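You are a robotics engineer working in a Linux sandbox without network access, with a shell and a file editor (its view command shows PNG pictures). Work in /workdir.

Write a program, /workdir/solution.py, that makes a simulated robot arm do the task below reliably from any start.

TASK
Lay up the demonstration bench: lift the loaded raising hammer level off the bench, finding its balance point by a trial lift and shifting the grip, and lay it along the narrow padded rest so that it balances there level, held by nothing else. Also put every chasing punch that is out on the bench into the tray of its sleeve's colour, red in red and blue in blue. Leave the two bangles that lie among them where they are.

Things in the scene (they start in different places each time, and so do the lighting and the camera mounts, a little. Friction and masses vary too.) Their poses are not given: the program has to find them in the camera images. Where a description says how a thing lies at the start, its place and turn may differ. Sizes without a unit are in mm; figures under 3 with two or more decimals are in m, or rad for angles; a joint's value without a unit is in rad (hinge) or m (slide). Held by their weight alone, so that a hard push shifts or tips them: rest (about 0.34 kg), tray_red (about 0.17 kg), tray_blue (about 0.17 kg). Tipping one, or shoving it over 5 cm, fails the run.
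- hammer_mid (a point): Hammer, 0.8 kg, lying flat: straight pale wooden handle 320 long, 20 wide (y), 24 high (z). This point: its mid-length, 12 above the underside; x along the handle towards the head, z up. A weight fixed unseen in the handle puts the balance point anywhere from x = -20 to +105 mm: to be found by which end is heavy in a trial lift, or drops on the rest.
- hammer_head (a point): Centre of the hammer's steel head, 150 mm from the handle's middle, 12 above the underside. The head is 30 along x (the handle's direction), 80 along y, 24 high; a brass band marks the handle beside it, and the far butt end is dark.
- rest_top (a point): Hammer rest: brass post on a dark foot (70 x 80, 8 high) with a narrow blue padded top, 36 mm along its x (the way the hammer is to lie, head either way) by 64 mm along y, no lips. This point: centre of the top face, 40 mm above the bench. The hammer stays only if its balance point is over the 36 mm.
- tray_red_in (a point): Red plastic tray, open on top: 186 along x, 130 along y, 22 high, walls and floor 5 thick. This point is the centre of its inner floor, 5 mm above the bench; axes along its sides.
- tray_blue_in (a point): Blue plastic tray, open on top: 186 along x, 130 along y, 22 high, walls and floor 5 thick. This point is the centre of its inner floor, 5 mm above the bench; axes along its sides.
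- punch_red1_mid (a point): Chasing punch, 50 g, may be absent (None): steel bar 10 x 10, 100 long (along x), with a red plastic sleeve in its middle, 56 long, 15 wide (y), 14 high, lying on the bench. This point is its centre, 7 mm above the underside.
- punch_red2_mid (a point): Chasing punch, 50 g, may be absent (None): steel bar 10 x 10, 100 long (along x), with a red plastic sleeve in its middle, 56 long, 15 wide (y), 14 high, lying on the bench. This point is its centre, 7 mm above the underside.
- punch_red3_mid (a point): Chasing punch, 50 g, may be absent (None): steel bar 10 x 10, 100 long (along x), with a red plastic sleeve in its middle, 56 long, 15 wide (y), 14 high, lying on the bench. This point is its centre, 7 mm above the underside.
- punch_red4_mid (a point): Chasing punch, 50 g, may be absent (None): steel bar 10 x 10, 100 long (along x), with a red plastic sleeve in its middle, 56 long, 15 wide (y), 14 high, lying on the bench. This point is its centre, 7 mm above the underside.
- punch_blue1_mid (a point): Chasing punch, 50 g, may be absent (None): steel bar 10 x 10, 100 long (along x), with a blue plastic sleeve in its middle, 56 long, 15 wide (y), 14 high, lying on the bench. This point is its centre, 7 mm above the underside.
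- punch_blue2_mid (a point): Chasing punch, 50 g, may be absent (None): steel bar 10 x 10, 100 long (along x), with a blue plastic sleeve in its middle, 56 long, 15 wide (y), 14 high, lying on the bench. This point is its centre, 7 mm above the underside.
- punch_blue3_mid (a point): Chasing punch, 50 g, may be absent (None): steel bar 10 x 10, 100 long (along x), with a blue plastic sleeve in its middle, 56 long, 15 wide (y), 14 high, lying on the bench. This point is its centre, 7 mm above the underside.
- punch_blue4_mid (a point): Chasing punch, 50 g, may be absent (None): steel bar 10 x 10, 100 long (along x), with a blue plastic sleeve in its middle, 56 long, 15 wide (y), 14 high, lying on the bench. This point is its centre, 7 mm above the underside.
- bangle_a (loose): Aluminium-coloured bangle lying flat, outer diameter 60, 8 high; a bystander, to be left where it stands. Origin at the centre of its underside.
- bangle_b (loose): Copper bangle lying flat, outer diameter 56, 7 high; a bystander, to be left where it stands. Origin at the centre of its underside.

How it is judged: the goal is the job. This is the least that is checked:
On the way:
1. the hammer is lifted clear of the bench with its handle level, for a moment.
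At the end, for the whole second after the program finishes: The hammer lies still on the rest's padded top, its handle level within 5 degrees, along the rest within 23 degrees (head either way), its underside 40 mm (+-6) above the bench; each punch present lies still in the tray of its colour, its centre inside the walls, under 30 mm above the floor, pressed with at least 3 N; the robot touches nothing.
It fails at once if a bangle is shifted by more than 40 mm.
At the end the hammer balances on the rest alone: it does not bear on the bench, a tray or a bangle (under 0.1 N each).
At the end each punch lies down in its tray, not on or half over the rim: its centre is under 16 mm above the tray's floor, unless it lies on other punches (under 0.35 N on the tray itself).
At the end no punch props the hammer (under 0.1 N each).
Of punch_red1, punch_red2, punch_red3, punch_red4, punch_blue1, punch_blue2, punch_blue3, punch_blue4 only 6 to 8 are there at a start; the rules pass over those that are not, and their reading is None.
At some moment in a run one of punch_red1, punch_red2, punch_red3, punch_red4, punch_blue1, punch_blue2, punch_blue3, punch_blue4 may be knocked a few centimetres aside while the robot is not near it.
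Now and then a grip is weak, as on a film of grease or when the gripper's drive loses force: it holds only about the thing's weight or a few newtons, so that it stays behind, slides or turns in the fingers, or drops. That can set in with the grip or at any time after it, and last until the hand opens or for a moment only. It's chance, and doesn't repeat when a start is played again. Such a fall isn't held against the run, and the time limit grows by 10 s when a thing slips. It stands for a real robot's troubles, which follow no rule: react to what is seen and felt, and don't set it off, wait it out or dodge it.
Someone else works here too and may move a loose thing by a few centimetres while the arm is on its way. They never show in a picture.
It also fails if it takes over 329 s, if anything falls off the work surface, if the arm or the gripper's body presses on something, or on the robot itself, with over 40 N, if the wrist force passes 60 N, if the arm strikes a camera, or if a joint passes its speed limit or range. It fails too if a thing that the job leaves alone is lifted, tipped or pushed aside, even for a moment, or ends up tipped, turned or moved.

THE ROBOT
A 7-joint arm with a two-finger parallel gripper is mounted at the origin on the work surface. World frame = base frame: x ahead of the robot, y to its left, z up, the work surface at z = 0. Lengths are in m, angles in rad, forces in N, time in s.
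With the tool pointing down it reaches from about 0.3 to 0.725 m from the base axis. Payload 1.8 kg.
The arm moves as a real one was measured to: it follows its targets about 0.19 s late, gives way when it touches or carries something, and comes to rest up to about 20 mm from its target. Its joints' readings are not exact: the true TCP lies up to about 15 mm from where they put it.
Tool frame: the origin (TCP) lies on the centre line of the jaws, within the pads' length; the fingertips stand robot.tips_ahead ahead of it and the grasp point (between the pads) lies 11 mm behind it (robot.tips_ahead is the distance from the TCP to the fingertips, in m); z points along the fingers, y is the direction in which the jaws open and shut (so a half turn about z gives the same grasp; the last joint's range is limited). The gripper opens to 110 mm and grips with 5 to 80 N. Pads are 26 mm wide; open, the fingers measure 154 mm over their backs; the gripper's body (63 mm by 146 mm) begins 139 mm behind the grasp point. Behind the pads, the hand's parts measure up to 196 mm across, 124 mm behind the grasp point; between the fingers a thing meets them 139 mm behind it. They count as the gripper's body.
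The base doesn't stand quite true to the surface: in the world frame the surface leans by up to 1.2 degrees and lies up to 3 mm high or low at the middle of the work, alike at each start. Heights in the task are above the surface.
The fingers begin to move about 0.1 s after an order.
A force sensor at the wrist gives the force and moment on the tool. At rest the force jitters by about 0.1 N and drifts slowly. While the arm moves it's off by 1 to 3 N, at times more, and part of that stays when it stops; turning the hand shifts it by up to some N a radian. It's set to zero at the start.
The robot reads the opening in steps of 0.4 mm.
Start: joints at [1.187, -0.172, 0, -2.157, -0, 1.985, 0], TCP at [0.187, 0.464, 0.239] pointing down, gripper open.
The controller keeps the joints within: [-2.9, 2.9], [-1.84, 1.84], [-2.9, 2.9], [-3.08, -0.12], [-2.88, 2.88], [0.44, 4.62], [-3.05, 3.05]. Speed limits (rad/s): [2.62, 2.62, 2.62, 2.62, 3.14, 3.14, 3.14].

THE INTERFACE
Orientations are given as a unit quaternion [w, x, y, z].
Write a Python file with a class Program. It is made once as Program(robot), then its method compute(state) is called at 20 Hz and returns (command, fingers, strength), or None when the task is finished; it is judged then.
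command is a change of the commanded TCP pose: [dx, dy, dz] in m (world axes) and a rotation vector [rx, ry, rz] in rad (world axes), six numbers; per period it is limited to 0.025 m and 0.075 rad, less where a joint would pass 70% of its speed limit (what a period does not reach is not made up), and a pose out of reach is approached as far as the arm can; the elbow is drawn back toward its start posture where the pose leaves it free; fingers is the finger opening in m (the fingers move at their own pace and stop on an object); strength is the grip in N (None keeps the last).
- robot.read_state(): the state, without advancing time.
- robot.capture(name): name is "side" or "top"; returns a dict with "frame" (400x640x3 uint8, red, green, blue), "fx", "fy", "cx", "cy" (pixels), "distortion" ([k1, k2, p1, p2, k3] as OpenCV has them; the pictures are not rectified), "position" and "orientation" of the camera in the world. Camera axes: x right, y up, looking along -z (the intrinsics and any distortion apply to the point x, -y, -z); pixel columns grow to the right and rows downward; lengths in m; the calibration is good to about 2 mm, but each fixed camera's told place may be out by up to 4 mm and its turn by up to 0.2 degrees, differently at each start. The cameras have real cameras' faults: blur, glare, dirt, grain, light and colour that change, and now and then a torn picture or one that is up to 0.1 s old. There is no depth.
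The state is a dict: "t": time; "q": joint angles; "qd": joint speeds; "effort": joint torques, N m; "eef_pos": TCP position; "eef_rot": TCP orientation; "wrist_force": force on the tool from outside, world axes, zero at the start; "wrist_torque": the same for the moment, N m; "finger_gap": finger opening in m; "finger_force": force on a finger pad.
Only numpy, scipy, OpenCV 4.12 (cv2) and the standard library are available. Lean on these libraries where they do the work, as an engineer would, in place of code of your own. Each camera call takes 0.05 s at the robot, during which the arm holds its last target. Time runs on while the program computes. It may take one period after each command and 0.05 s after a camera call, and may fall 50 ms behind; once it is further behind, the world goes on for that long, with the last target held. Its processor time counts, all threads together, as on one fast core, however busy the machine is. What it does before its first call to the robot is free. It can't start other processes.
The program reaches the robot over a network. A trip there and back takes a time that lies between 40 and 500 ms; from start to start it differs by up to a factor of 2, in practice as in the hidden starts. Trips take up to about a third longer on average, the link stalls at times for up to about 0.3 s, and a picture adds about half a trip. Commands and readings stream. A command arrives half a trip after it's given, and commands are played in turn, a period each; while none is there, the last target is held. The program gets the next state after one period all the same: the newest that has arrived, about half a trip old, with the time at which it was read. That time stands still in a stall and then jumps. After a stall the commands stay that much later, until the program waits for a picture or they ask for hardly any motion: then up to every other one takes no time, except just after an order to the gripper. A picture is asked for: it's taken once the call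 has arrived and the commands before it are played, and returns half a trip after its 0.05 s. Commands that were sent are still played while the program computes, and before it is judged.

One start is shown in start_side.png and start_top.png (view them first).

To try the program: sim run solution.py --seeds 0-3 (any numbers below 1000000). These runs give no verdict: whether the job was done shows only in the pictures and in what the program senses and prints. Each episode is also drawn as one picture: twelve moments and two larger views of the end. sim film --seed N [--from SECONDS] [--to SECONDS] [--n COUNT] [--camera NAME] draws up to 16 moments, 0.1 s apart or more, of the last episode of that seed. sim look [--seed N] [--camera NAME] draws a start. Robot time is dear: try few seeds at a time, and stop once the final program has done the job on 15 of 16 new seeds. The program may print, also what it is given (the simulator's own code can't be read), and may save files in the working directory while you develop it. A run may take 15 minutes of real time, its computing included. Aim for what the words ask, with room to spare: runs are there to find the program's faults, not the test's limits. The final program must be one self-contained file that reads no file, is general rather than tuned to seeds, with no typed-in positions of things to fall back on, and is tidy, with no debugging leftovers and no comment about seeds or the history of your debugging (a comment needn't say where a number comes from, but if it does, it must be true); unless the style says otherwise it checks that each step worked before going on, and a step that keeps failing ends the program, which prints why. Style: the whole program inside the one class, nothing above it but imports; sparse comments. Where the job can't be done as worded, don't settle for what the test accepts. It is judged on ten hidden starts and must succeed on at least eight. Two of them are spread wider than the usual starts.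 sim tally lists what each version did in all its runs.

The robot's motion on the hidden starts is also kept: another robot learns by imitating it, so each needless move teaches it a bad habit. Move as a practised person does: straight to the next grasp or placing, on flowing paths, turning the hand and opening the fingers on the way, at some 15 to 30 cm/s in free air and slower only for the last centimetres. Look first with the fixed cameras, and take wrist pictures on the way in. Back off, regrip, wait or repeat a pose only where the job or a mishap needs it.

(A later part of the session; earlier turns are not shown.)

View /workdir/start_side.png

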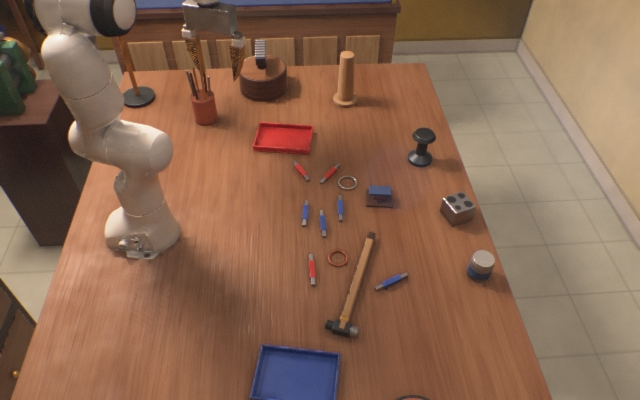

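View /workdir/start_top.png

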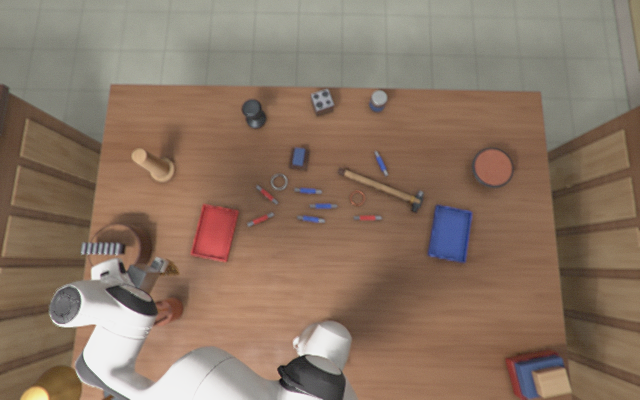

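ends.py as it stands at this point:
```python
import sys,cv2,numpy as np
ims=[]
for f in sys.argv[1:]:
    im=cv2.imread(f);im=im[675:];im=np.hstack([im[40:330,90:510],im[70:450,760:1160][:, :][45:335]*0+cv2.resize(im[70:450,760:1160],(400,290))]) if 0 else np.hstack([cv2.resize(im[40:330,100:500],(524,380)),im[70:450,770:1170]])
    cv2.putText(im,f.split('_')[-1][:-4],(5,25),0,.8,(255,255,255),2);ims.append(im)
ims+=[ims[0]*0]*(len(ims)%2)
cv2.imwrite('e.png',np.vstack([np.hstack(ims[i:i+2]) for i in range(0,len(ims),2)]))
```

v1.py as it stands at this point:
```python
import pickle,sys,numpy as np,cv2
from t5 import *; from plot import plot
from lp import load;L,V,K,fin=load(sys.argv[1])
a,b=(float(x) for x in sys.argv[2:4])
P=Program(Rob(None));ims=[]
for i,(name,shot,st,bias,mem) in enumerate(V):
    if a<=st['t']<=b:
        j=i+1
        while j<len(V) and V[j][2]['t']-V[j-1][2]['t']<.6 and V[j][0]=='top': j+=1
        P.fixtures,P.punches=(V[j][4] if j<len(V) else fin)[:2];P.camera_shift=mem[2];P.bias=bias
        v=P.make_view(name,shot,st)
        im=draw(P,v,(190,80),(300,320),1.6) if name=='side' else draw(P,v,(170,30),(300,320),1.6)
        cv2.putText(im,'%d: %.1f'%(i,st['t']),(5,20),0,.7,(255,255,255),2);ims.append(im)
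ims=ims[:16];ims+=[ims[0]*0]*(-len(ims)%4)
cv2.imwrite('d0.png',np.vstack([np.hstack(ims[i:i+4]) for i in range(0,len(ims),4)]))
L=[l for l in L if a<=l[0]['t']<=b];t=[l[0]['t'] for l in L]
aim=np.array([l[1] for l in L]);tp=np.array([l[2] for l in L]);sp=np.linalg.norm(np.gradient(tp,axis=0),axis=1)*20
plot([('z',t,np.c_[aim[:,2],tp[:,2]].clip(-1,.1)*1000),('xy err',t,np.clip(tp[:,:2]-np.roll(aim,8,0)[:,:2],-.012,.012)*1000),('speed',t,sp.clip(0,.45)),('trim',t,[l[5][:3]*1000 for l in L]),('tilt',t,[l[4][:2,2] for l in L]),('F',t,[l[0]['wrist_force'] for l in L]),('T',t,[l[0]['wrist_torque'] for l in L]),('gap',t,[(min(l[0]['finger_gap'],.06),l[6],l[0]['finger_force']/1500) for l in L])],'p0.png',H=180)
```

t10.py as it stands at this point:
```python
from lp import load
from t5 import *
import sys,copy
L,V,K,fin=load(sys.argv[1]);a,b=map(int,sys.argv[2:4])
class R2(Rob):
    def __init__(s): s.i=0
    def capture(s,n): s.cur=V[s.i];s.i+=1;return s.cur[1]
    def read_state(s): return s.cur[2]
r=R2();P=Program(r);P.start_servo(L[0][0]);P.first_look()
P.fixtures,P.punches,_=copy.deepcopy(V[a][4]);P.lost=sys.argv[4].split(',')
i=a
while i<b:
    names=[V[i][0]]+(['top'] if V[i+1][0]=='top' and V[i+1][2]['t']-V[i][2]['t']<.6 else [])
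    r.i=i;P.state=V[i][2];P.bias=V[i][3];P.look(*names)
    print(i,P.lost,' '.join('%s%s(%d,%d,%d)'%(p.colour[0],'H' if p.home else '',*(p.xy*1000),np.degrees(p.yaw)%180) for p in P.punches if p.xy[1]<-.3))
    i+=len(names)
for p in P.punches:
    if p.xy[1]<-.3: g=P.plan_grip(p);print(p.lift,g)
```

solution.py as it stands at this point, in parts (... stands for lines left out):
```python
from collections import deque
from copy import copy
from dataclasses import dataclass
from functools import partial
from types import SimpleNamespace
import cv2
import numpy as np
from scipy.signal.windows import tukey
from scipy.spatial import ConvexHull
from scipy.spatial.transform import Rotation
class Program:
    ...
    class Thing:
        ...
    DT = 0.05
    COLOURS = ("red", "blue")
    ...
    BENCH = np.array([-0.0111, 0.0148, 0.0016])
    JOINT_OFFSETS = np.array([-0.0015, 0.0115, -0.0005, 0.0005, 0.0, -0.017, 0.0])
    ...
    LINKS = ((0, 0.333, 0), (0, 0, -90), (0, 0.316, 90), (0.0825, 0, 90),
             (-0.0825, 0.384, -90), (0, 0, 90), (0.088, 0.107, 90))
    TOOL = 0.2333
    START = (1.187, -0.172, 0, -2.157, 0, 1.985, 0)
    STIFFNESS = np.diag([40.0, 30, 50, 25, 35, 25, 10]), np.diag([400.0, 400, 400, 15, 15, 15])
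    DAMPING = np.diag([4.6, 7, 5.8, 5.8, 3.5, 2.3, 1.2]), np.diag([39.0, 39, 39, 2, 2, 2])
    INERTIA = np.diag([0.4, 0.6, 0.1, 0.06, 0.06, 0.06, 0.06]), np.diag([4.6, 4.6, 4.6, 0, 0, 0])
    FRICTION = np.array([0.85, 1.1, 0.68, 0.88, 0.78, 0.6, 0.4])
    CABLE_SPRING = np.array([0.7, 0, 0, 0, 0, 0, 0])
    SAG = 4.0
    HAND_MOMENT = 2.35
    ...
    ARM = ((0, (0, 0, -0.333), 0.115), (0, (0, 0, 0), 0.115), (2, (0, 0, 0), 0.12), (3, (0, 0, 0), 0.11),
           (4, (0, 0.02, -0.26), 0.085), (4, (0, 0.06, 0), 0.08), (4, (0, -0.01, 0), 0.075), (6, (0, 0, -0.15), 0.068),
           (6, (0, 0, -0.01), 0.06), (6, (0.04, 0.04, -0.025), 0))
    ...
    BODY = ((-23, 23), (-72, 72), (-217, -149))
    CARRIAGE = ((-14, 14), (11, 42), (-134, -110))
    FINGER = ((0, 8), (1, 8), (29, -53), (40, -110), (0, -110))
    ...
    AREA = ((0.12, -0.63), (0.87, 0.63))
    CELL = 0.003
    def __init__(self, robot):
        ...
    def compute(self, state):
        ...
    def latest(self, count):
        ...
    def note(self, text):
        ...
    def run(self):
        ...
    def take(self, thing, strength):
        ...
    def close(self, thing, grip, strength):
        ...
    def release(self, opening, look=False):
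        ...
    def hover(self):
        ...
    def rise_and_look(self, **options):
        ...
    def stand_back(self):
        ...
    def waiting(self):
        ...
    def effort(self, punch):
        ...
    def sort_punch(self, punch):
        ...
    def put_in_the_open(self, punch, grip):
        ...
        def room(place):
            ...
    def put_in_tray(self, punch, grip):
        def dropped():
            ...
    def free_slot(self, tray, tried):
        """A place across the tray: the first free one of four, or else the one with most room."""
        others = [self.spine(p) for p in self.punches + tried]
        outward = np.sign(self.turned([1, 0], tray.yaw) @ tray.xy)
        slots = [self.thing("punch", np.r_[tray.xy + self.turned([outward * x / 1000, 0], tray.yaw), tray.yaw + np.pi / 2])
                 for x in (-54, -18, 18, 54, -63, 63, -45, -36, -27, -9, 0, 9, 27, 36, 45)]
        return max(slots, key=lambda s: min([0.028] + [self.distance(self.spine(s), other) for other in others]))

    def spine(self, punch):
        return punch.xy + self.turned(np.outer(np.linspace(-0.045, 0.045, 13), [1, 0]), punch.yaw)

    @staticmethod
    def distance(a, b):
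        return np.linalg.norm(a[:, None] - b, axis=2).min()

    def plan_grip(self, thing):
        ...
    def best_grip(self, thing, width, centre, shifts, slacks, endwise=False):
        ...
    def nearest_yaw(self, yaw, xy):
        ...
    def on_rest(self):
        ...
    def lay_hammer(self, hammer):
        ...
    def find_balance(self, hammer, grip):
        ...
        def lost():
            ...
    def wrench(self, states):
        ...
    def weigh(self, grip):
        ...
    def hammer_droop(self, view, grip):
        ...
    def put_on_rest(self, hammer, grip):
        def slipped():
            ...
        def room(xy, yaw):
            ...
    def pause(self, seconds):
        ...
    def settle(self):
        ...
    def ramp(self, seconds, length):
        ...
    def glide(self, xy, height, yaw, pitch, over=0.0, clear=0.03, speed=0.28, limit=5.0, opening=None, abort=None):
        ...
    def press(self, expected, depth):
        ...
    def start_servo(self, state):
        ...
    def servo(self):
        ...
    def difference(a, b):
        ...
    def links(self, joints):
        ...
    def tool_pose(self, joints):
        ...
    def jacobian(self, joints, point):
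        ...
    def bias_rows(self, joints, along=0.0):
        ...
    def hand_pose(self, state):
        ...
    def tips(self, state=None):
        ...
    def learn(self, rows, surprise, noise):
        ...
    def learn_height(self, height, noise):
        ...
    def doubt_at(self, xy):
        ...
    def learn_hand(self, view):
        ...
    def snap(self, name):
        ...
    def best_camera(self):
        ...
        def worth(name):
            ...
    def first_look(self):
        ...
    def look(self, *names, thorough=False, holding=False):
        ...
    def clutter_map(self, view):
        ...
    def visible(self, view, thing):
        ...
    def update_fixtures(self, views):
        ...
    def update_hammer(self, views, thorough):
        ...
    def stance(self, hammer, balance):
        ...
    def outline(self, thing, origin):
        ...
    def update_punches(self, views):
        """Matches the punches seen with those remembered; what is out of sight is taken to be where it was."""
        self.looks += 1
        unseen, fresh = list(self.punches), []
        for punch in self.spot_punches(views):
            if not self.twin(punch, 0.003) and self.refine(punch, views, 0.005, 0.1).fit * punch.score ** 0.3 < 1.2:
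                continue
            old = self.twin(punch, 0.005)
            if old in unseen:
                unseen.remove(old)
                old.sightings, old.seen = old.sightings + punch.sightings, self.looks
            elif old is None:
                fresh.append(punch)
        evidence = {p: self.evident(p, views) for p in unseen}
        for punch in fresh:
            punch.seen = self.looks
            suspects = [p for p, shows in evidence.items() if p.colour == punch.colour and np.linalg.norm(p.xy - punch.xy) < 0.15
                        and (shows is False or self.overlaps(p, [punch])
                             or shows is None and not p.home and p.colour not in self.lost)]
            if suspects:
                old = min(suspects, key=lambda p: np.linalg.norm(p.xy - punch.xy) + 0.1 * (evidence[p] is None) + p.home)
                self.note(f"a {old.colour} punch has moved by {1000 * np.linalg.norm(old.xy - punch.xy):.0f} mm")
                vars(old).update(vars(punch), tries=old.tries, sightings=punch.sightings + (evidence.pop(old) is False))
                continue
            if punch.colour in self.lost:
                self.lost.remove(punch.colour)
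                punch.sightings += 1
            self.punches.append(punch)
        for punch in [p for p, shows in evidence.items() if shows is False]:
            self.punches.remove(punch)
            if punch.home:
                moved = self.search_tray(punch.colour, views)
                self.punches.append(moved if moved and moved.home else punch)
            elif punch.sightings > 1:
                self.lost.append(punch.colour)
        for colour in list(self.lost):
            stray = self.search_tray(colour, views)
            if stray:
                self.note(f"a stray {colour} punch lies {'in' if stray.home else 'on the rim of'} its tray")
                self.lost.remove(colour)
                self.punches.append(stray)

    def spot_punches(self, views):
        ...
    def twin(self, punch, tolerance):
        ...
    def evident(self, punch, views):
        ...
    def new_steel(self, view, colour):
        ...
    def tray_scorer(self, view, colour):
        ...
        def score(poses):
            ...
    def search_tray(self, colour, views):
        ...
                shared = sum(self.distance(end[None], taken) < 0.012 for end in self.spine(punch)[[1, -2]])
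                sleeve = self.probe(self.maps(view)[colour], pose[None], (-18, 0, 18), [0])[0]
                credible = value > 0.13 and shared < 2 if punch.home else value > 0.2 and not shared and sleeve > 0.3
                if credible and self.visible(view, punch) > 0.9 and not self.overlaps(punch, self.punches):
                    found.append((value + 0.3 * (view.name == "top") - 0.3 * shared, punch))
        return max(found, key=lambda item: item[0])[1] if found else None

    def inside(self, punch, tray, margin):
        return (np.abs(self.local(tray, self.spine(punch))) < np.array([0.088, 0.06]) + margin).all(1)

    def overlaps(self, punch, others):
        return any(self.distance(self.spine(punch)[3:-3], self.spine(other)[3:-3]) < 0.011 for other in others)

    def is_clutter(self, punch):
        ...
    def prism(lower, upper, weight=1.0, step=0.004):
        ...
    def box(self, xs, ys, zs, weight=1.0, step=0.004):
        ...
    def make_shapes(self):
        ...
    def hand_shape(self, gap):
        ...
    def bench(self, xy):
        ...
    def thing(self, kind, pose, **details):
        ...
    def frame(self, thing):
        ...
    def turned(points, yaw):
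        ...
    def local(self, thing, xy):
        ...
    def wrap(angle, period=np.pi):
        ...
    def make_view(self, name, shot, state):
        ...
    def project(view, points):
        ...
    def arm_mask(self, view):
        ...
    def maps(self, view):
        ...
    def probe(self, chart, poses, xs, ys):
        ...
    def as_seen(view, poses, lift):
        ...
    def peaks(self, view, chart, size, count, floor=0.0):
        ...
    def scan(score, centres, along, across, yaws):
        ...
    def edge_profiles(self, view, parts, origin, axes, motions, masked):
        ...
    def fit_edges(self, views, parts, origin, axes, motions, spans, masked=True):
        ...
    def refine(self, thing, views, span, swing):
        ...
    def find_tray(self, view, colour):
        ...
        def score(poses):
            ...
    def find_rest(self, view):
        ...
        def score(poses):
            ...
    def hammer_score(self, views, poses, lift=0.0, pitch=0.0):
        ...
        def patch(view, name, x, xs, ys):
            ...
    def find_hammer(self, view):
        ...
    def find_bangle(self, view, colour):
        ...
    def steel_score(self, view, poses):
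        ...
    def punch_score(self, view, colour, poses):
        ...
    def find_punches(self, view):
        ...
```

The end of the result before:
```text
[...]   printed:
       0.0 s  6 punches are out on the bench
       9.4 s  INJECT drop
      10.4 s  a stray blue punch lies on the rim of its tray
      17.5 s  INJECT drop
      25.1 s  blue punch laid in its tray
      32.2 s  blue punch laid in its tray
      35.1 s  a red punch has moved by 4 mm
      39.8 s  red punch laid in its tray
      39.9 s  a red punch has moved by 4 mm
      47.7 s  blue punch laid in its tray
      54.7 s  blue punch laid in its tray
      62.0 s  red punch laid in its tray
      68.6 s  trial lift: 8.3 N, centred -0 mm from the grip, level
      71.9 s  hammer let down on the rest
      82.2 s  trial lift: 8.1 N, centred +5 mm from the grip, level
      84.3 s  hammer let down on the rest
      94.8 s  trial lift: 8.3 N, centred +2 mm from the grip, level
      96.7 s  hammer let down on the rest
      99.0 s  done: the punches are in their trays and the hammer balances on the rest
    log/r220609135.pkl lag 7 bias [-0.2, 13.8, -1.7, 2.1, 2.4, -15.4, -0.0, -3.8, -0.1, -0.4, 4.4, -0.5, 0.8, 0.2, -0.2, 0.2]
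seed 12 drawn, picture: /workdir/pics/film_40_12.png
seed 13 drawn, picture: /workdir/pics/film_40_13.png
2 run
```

```bash
cd /workdir; python3 ends.py pics/film_40_1*.png; python3 v1.py log/r220626253.pkl 10 26; sim tally | tail -3
```

View /workdir/e.png

View /workdir/d0.png

```text
version 10, devB.py: 2 runs, on seeds 14-15; peak wrist force 11 N, highest fall 50 mm, largest shift of a thing to be left alone 140 mm
version 11, devA.py: 2 runs, on seeds 12-13; peak wrist force 12 N, highest fall 20 mm, largest shift of a thing to be left alone 0 mm
The program as it stands hasn't run.
```

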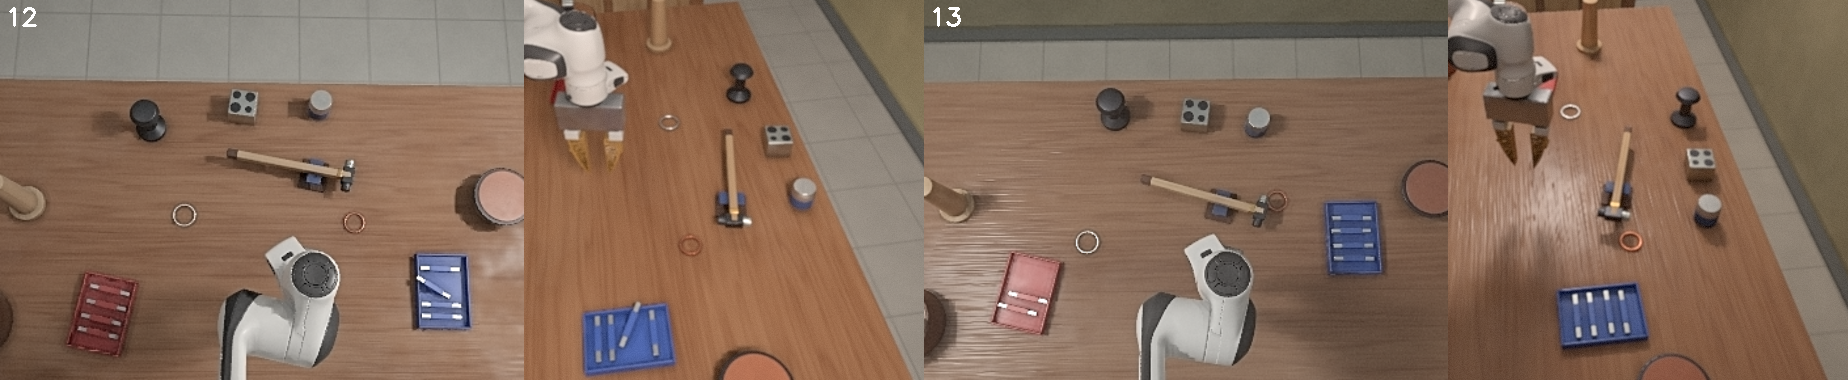

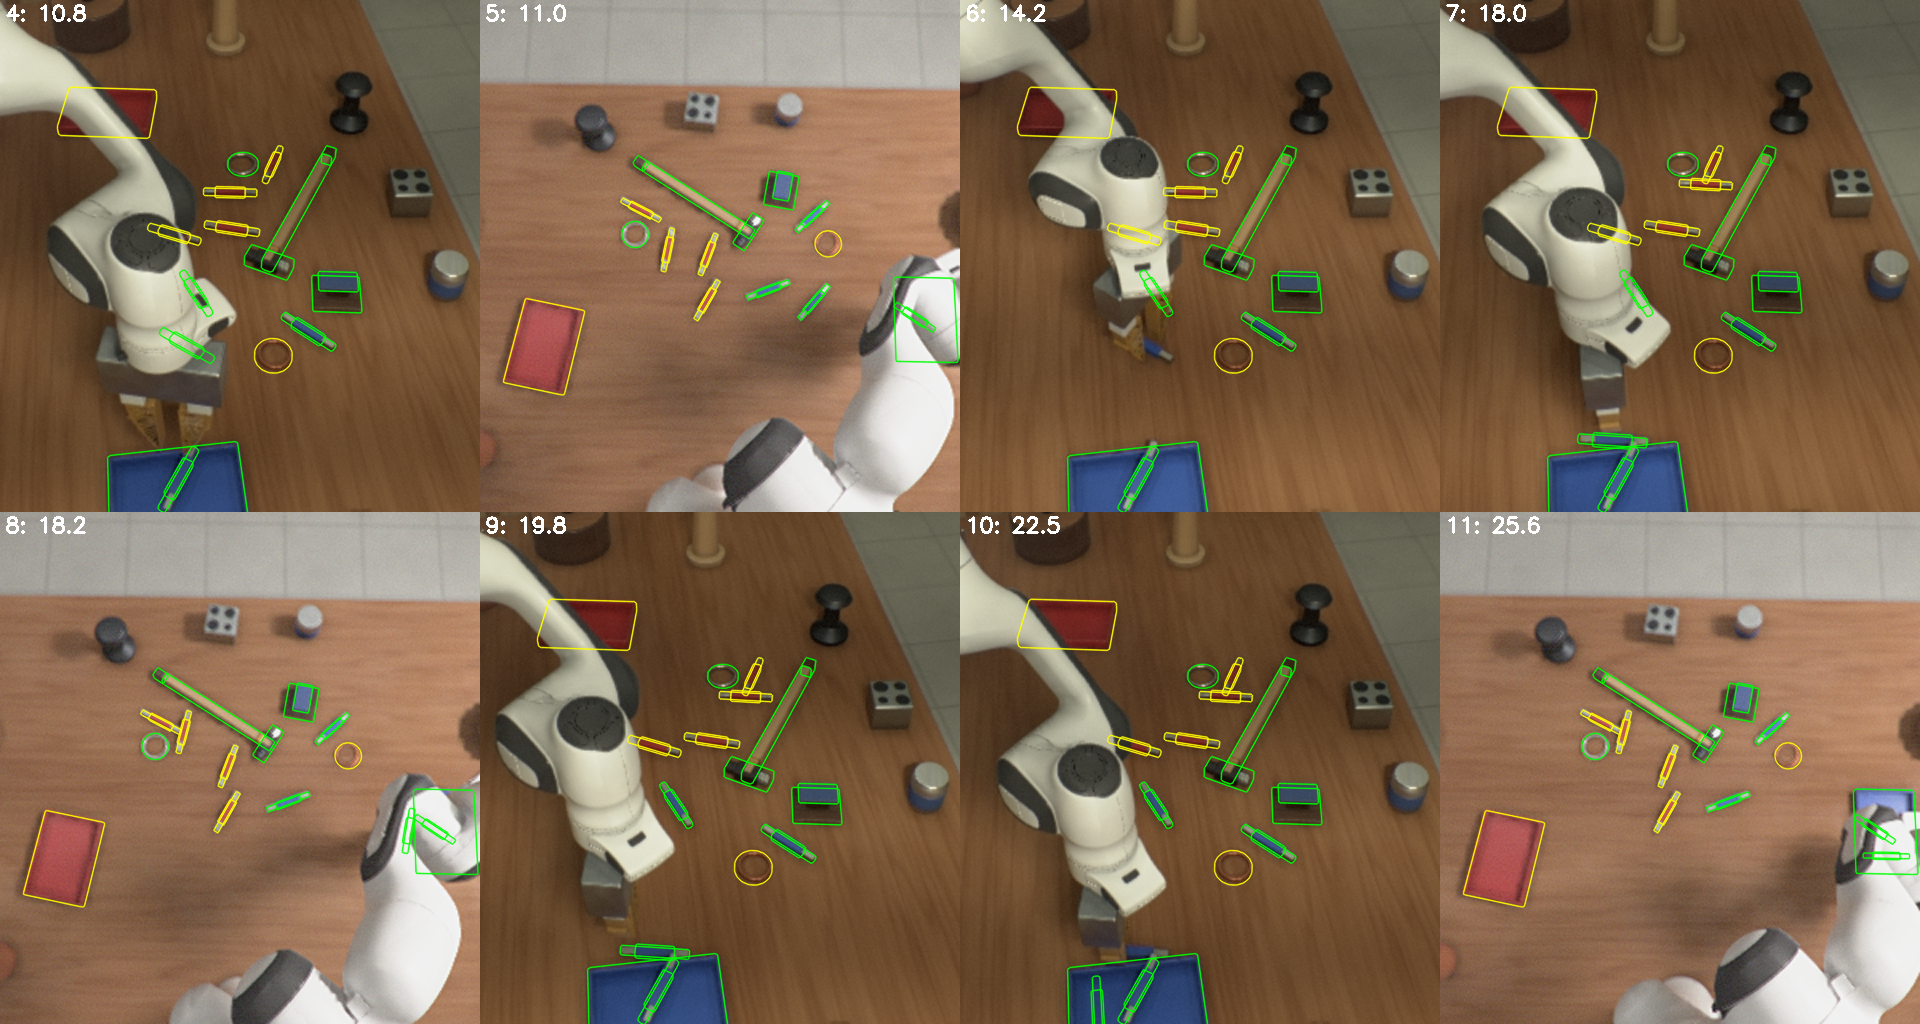

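```bash
cd /workdir; cat > p3.py <<'E'
exec(open('ed.py').read())
rep("""                self.note(f"a stray {colour} punch lies {'in' if stray.home else 'on the rim of'} its tray")
""","""                stray.home = bool(self.inside(stray, self.fixtures[colour], -0.003, reach=0.052).all())
                self.note(f"a stray {colour} punch lies {'in' if stray.home else 'at the rim of'} its tray")
""")
rep("""    def spine(self, punch):
        return punch.xy + self.turned(np.outer(np.linspace(-0.045, 0.045, 13)""","""    def spine(self, punch, reach=0.045):
        return punch.xy + self.turned(np.outer(np.linspace(-reach, reach, 13)""")
rep("""    def inside(self, punch, tray, margin):
        return (np.abs(self.local(tray, self.spine(punch))) <""","""    def inside(self, punch, tray, margin, reach=0.045):
        return (np.abs(self.local(tray, self.spine(punch, reach))) <""")
save()
E
python3 p3.py; python3 t10.py log/r220626253.pkl 4 7 blue | cut -c1-200; sim run solution.py --seeds 100-103 > o1; cut -c1-330 o1
```

```text
   0.0 s  8 punches are out on the bench
  10.8 s  a stray blue punch lies at the rim of its tray
4 [] b(384,-427,55)
6 [] b(384,-427,55)
0.005 namespace(xy=array([ 0.38097945, -0.43309805]), yaw=np.float64(0.9773843811168241), sense=np.float64(1.0), pitch=np.float64(0.0), along=np.float64(-0.007), floor=np.float64(0.005), endwise=False
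seed 100: ran (71.08 s, 3.69 s of it while the program computed)
  peaks (forces smoothed over 0.04 s; joint_speed as a share of its limit): {'wrist_N': 9.46, 'joint_speed': 0.56}; upsets: ['punch_blue3 knocked at 7.6 s']
  printed:
       0.0 s  7 punches are out on the bench
       9.3 s  blue punch laid in its tray
       9.4 s  a blue punch has moved by 37 mm
      16.2 s  blue punch laid in its tray
      23.4 s  red punch laid in its tray
      31.4 s  blue punch laid in its tray
      38.4 s  red punch laid in its tray
      45.3 s  red punch laid in its tray
      51.7 s  red punch laid in its tray
      58.6 s  trial lift: 7.9 N, centred -47 mm from the grip, level
      63.3 s  trial lift: 8.0 N, centred +2 mm from the grip, level
      66.0 s  hammer let down on the rest
      68.6 s  done: the punches are in their trays and the hammer balances on the rest
seed 101: ran (72.83 s, 3.54 s of it while the program computed)
  peaks (forces smoothed over 0.04 s; joint_speed as a share of its limit): {'wrist_N': 9.7, 'joint_speed': 0.55}; upsets: ['punch_red2 knocked at 28.5 s']
  printed:
       0.0 s  7 punches are out on the bench
       8.6 s  blue punch laid in its tray
      16.0 s  red punch laid in its tray
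      23.0 s  blue punch laid in its tray
      29.6 s  blue punch laid in its tray
      36.9 s  blue punch laid in its tray
      43.9 s  red punch laid in its tray
      51.0 s  red punch laid in its tray
      58.4 s  trial lift: 8.3 N, centred +42 mm from the grip, level
      63.1 s  trial lift: 8.2 N, centred -1 mm from the grip, level
      67.4 s  hammer let down on the rest
      70.2 s  done: the punches are in their trays and the hammer balances on the rest
seed 102: ran (83.57 s, 4.33 s of it while the program computed)
  peaks (forces smoothed over 0.04 s; joint_speed as a share of its limit): {'wrist_N': 11.05, 'joint_speed': 0.55}; upsets: ['punch_blue1 knocked at 10.1 s', 'hammer was moved 26 mm at 30.0 s']
  printed:
       0.0 s  8 punches are out on the bench
      10.0 s  red punch laid in its tray
      10.0 s  a blue punch has moved by 19 mm
      12.7 s  a blue punch has moved by 26 mm
      18.7 s  blue punch laid in its tray
      26.1 s  red punch laid in its tray
      34.2 s  blue punch laid in its tray
      41.6 s  red punch laid in its tray
      49.2 s  blue punch laid in its tray
      56.4 s  red punch laid in its tray
      63.4 s  blue punch laid in its tray
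      70.3 s  trial lift: 7.7 N, centred +32 mm from the grip, level
      75.0 s  trial lift: 7.4 N, centred +1 mm from the grip, level
      78.2 s  hammer let down on the rest
      80.6 s  done: the punches are in their trays and the hammer balances on the rest
seed 103: ran (67.6 s, 3.49 s of it while the program computed)
  peaks (forces smoothed over 0.04 s; joint_speed as a share of its limit): {'wrist_N': 12.32, 'joint_speed': 0.44}; upsets: ['hammer was moved 18 mm at 2.7 s', 'punch_red4 knocked at 21.9 s']
  printed:
       0.0 s  6 punches are out on the bench
       9.8 s  blue punch laid in its tray
      16.8 s  red punch laid in its tray
      24.7 s  blue punch laid in its tray
      24.7 s  a red punch has moved by 43 mm
      32.1 s  red punch laid in its tray
      39.5 s  red punch laid in its tray
      47.6 s  red punch laid in its tray
      54.2 s  trial lift: 7.4 N, centred +50 mm from the grip, level
      58.9 s  trial lift: 7.3 N, centred -0 mm from the grip, level
      62.0 s  hammer let down on the rest
      64.7 s  done: the punches are in their trays and the hammer balances on the rest
seed 100 drawn, picture: /workdir/pics/film_44_100.png
seed 101 drawn, picture: /workdir/pics/film_44_101.png
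seed 102 drawn, picture: /workdir/pics/film_44_102.png
seed 103 drawn, picture: /workdir/pics/film_44_103.png
4 run
```

```bash
cd /workdir; python3 ends.py pics/film_44_10*.png; sim tally | tail -2
```

View /workdir/e.png

```text
version 11, devA.py: 2 runs, on seeds 12-13; peak wrist force 12 N, highest fall 20 mm, largest shift of a thing to be left alone 0 mm
version 12, solution.py as it stands: 4 runs, on seeds 100-103; peak wrist force 12 N, highest fall 0 mm, largest shift of a thing to be left alone 0 mm
```

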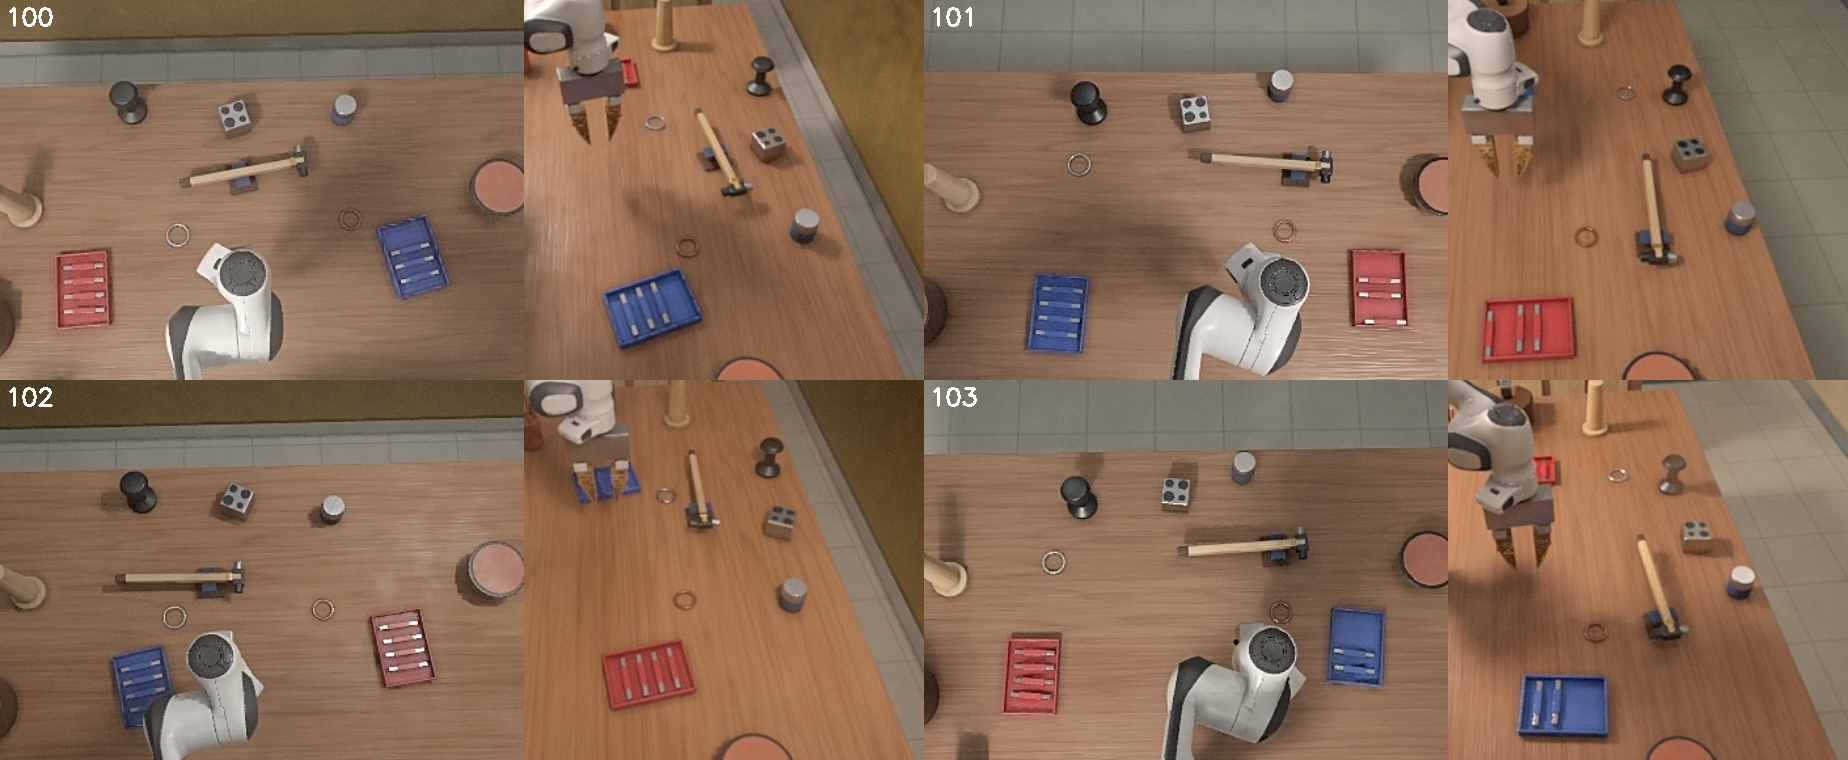

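```bash
cd /workdir; sim run solution.py --seeds 104-109 > o2; grep -v "laid in its tray" o2 | cut -c1-330; python3 ends.py $(grep -o "/workdir/pics/film.*png" o2); sim tally | tail -1
```

View /workdir/e.png

```text
seed 104: ran (83.21 s, 3.87 s of it while the program computed)
  peaks (forces smoothed over 0.04 s; joint_speed as a share of its limit): {'wrist_N': 9.97, 'joint_speed': 0.59}; upsets: ['punch_red1 knocked at 27.2 s']
  printed:
       0.0 s  8 punches are out on the bench
      28.1 s  a red punch has moved by 51 mm
      70.4 s  trial lift: 8.0 N, centred +17 mm from the grip, level
      74.8 s  trial lift: 7.9 N, centred +2 mm from the grip, level
      78.2 s  hammer let down on the rest
      80.6 s  done: the punches are in their trays and the hammer balances on the rest
seed 105: ran (71.9 s, 3.64 s of it while the program computed)
  peaks (forces smoothed over 0.04 s; joint_speed as a share of its limit): {'wrist_N': 8.96, 'joint_speed': 0.46}; upsets: ['hammer was moved 29 mm at 24.3 s', 'punch_blue1 knocked at 39.9 s']
  printed:
       0.0 s  7 punches are out on the bench
      58.4 s  trial lift: 8.2 N, centred +43 mm from the grip, level
      63.0 s  trial lift: 8.1 N, centred -1 mm from the grip, level
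      67.0 s  hammer let down on the rest
      69.4 s  done: the punches are in their trays and the hammer balances on the rest
seed 106: ran (75.2 s, 3.99 s of it while the program computed)
  peaks (forces smoothed over 0.04 s; joint_speed as a share of its limit): {'wrist_N': 11.39, 'joint_speed': 0.38}; upsets: ['punch_red3 knocked at 43.2 s']
  printed:
       0.0 s  8 punches are out on the bench
      45.0 s  a red punch has moved by 69 mm
      67.0 s  trial lift: 8.5 N, centred -8 mm from the grip, level
      70.0 s  hammer let down on the rest
      72.4 s  done: the punches are in their trays and the hammer balances on the rest
seed 107: ran (75.19 s, 4.26 s of it while the program computed)
  peaks (forces smoothed over 0.04 s; joint_speed as a share of its limit): {'wrist_N': 9.58, 'joint_speed': 0.53}; upsets: ['punch_red3 knocked at 50.6 s']
  printed:
       0.0 s  7 punches are out on the bench
      15.2 s  the blue punch slipped out
      62.1 s  trial lift: 8.4 N, centred +10 mm from the grip, level
      66.4 s  trial lift: 8.5 N, centred -0 mm from the grip, level
      69.9 s  hammer let down on the rest
      72.6 s  done: the punches are in their trays and the hammer balances on the rest
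seed 108: ran (65.5 s, 3.18 s of it while the program computed)
  peaks (forces smoothed over 0.04 s; joint_speed as a share of its limit): {'wrist_N': 11.44, 'joint_speed': 0.57}; upsets: ['hammer was moved 27 mm at 11.4 s', 'punch_blue1 knocked at 50.5 s']
  printed:
       0.0 s  6 punches are out on the bench
      52.1 s  trial lift: 7.4 N, centred -16 mm from the grip, level
      56.8 s  trial lift: 7.5 N, centred +0 mm from the grip, level
      60.3 s  hammer let down on the rest
      62.8 s  done: the punches are in their trays and the hammer balances on the rest
seed 109: ran (82.07 s, 3.92 s of it while the program computed)
  peaks (forces smoothed over 0.04 s; joint_speed as a share of its limit): {'wrist_N': 13.12, 'joint_speed': 0.5}
  printed:
       0.0 s  8 punches are out on the bench
      67.6 s  trial lift: 7.6 N, centred +30 mm from the grip, level
      72.3 s  trial lift: 7.6 N, centred -0 mm from the grip, level
      76.9 s  hammer let down on the rest
      79.3 s  done: the punches are in their trays and the hammer balances on the rest
seed 104 drawn, picture: /workdir/pics/film_50_104.png
seed 105 drawn, picture: /workdir/pics/film_50_105.png
seed 106 drawn, picture: /workdir/pics/film_50_106.png
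seed 107 drawn, picture: /workdir/pics/film_50_107.png
seed 108 drawn, picture: /workdir/pics/film_50_108.png
seed 109 drawn, picture: /workdir/pics/film_50_109.png
6 run
version 12, solution.py as it stands: 10 runs, on seeds 100-109; peak wrist force 13 N, highest fall 0 mm, largest shift of a thing to be left alone 0 mm
```

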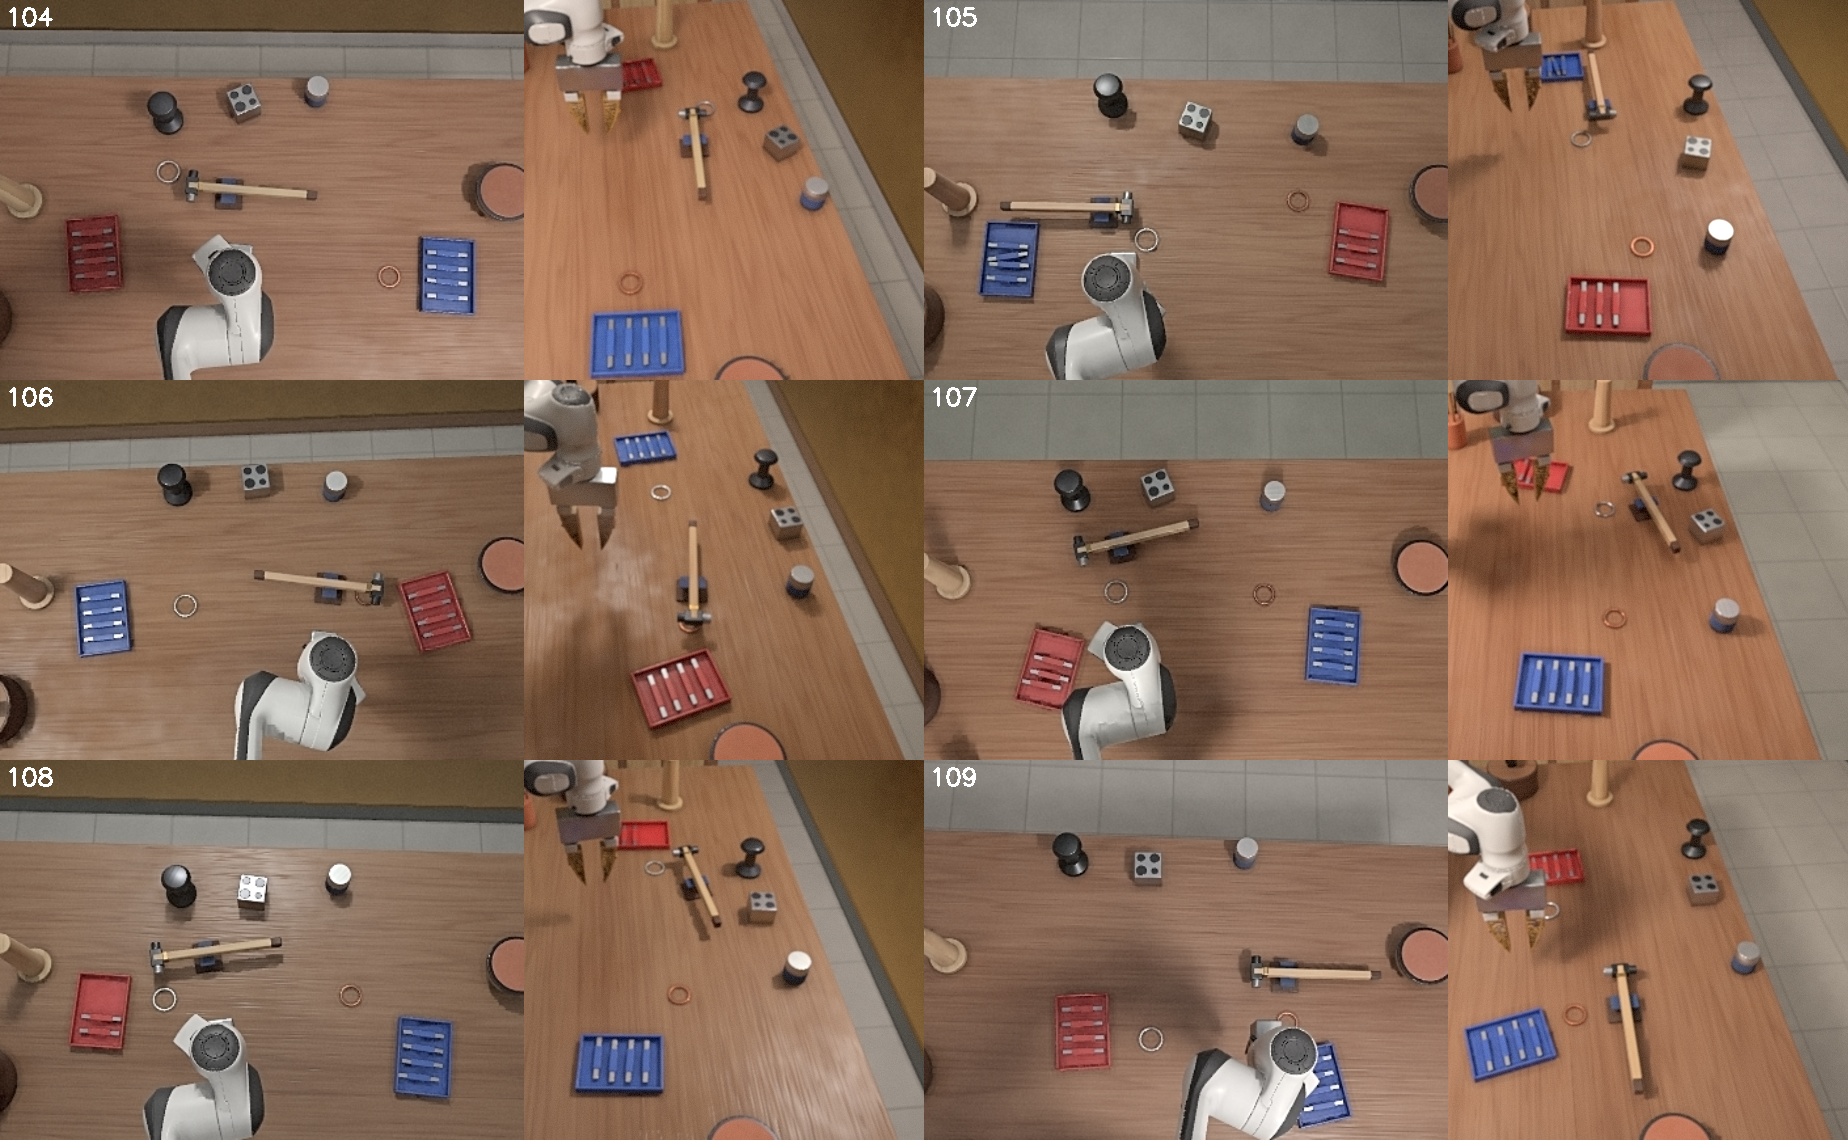

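```bash
cd /workdir; sim run solution.py --seeds 110-115 > o3; grep -v "laid in its tray" o3 | cut -c1-330; python3 ends.py $(grep -o "/workdir/pics/film.*png" o3); sim tally | tail -1
```

View /workdir/e.png

```text
seed 110: ran (76.24 s, 3.88 s of it while the program computed)
  peaks (forces smoothed over 0.04 s; joint_speed as a share of its limit): {'wrist_N': 9.46, 'joint_speed': 0.37}; upsets: ['punch_blue1 knocked at 45.7 s']
  printed:
       0.0 s  8 punches are out on the bench
      63.6 s  trial lift: 7.6 N, centred -16 mm from the grip, level
      67.8 s  trial lift: 7.8 N, centred -1 mm from the grip, level
      71.3 s  hammer let down on the rest
      73.8 s  done: the punches are in their trays and the hammer balances on the rest
seed 111: ran (79.17 s, 4.05 s of it while the program computed)
  peaks (forces smoothed over 0.04 s; joint_speed as a share of its limit): {'wrist_N': 10.35, 'joint_speed': 0.51}; upsets: ['punch_red1 knocked at 17.9 s']
  printed:
       0.0 s  8 punches are out on the bench
      65.3 s  trial lift: 8.0 N, centred +34 mm from the grip, level
      69.9 s  trial lift: 8.2 N, centred -1 mm from the grip, level
      74.1 s  hammer let down on the rest
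      76.4 s  done: the punches are in their trays and the hammer balances on the rest
seed 112: ran (79.87 s, 4.12 s of it while the program computed)
  peaks (forces smoothed over 0.04 s; joint_speed as a share of its limit): {'wrist_N': 13.94, 'joint_speed': 0.57}; upsets: ['punch_red1 knocked at 50.3 s']
  printed:
       0.0 s  7 punches are out on the bench
      28.4 s  the blue punch slipped out
      65.6 s  trial lift: 7.6 N, centred -34 mm from the grip, level
      70.3 s  trial lift: 7.6 N, centred +1 mm from the grip, level
      74.4 s  hammer let down on the rest
      77.1 s  done: the punches are in their trays and the hammer balances on the rest
seed 113: ran (69.52 s, 3.86 s of it while the program computed)
  peaks (forces smoothed over 0.04 s; joint_speed as a share of its limit): {'wrist_N': 11.67, 'joint_speed': 0.5}
  printed:
       0.0 s  6 punches are out on the bench
      20.9 s  the red punch slipped out
      55.8 s  trial lift: 8.5 N, centred +9 mm from the grip, level
      60.2 s  trial lift: 8.4 N, centred -2 mm from the grip, level
      64.1 s  hammer let down on the rest
      66.8 s  done: the punches are in their trays and the hammer balances on the rest
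seed 114: ran (78.63 s, 4.56 s of it while the program computed)
  peaks (forces smoothed over 0.04 s; joint_speed as a share of its limit): {'wrist_N': 10.8, 'joint_speed': 0.6}; upsets: ['punch_red2 knocked at 8.4 s']
  printed:
       0.0 s  8 punches are out on the bench
       6.5 s  the red punch slipped out
       9.5 s  a red punch has moved by 66 mm
      69.2 s  trial lift: 7.9 N, centred +6 mm from the grip, level
      73.3 s  hammer let down on the rest
      76.0 s  done: the punches are in their trays and the hammer balances on the rest
seed 115: ran (72.03 s, 3.73 s of it while the program computed)
  peaks (forces smoothed over 0.04 s; joint_speed as a share of its limit): {'wrist_N': 10.48, 'joint_speed': 0.6}; upsets: ['punch_red1 knocked at 32.0 s']
  printed:
       0.0 s  7 punches are out on the bench
      58.6 s  trial lift: 7.9 N, centred +20 mm from the grip, level
      63.2 s  trial lift: 8.1 N, centred -1 mm from the grip, level
      66.8 s  hammer let down on the rest
      69.2 s  done: the punches are in their trays and the hammer balances on the rest
seed 110 drawn, picture: /workdir/pics/film_56_110.png
seed 111 drawn, picture: /workdir/pics/film_56_111.png
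seed 112 drawn, picture: /workdir/pics/film_56_112.png
seed 113 drawn, picture: /workdir/pics/film_56_113.png
seed 114 drawn, picture: /workdir/pics/film_56_114.png
seed 115 drawn, picture: /workdir/pics/film_56_115.png
6 run
version 12, solution.py as it stands: 16 runs, on seeds 100-115; peak wrist force 14 N, highest fall 0 mm, largest shift of a thing to be left alone 0 mm
```

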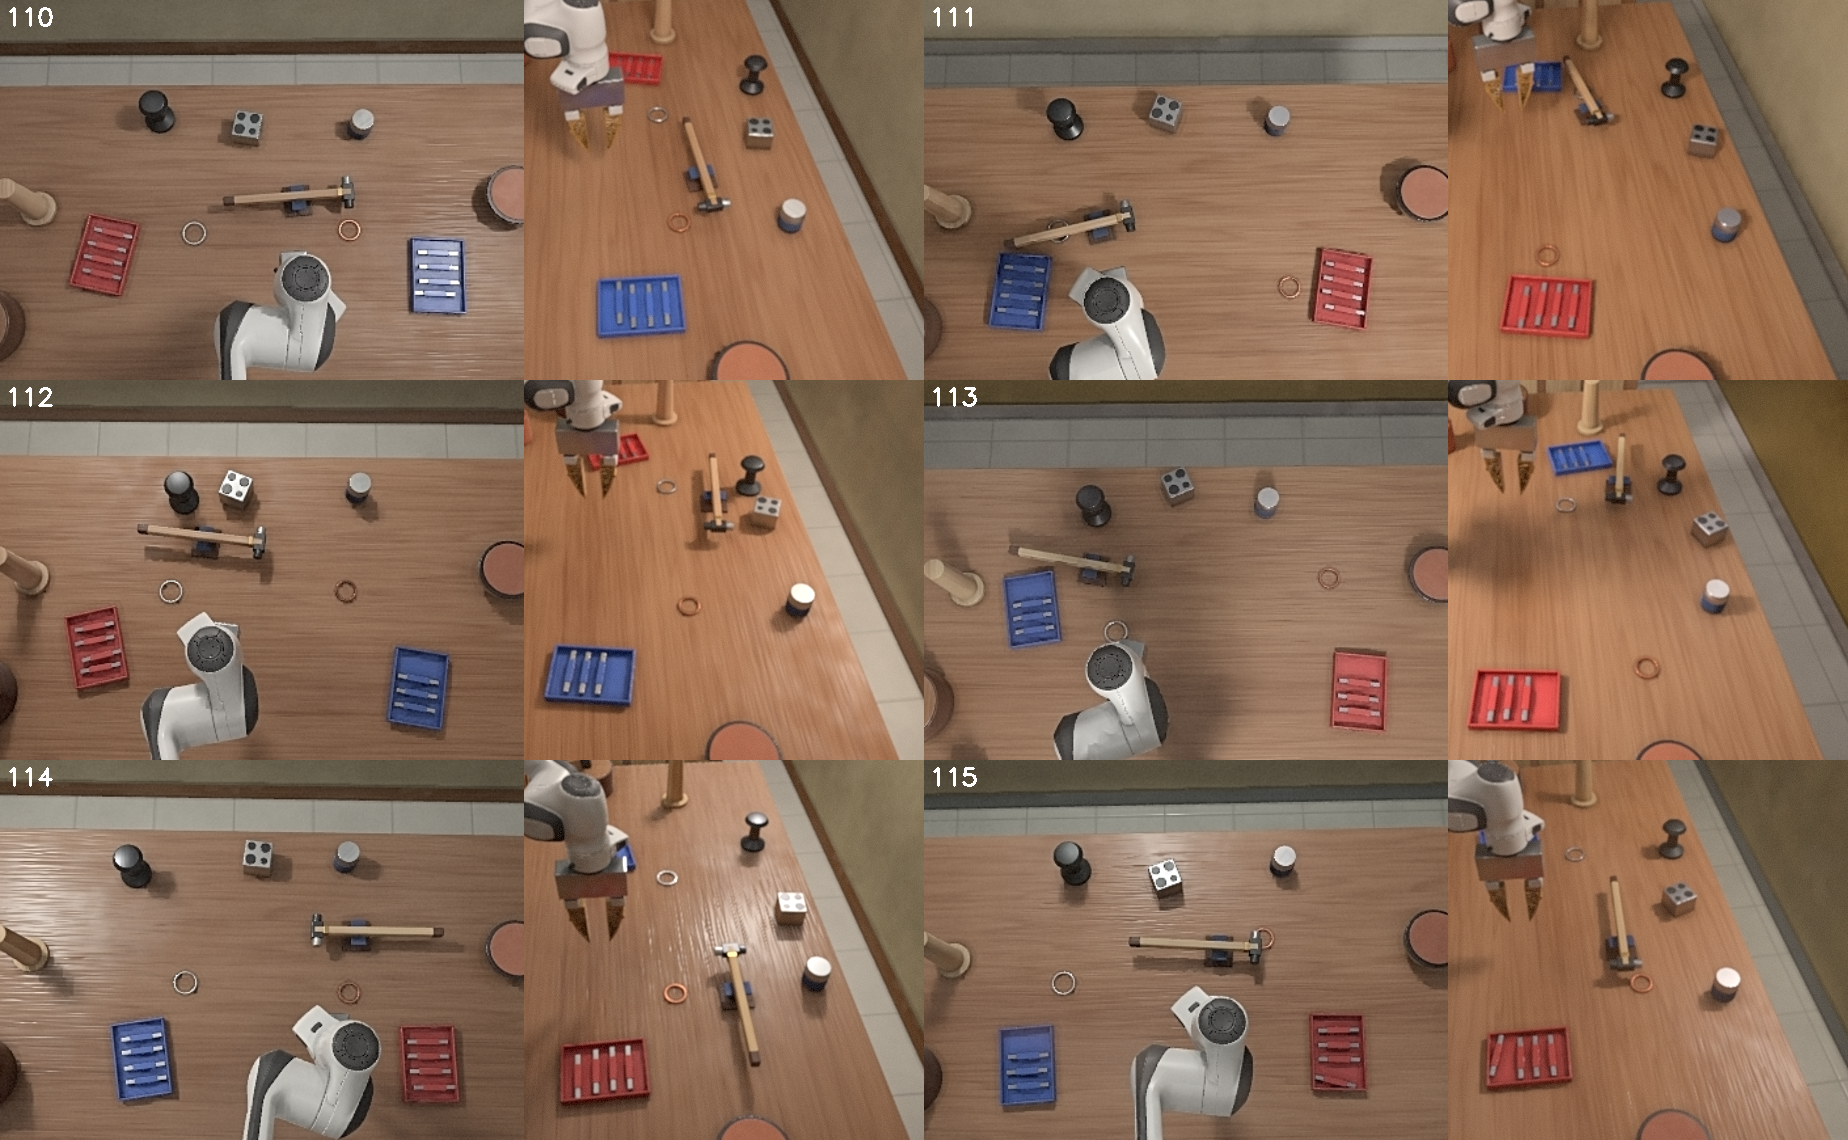

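```bash
cd /workdir; grep -n -i -E "seed|debug|pickle|open\(|todo|inject" solution.py; grep -n "#" solution.py | grep -v -- "-----"; grep -n -v -E "^( |$)" solution.py; cat o1 o2 o3 | grep -c -E "no hold|met something|Stopped"; cat o1 o2 o3 | grep -c "done:"
```

```text
229:            yield from self.put_in_the_open(punch, grip)
234:    def put_in_the_open(self, punch, grip):
40:    # Calibration of the cell: bench plane (z at the origin, slopes in x and y) and joint reading offsets.
44:    # The arm: link table (a, d, alpha), start joints, and a model of how it gives way.
57:    # A chain of spheres that covers the arm: link, point on it, radius up to the next point.
62:    # The hand's outline in the tool frame, in mm, measured sideways from each pad.
67:    # The part of the bench that is mapped.
1:from collections import deque
2:from copy import copy
3:from dataclasses import dataclass
4:from functools import partial
5:from types import SimpleNamespace
7:import cv2
8:import numpy as np
9:from scipy.signal.windows import tukey
10:from scipy.spatial import ConvexHull
11:from scipy.spatial.transform import Rotation
14:class Program:
0
16
```

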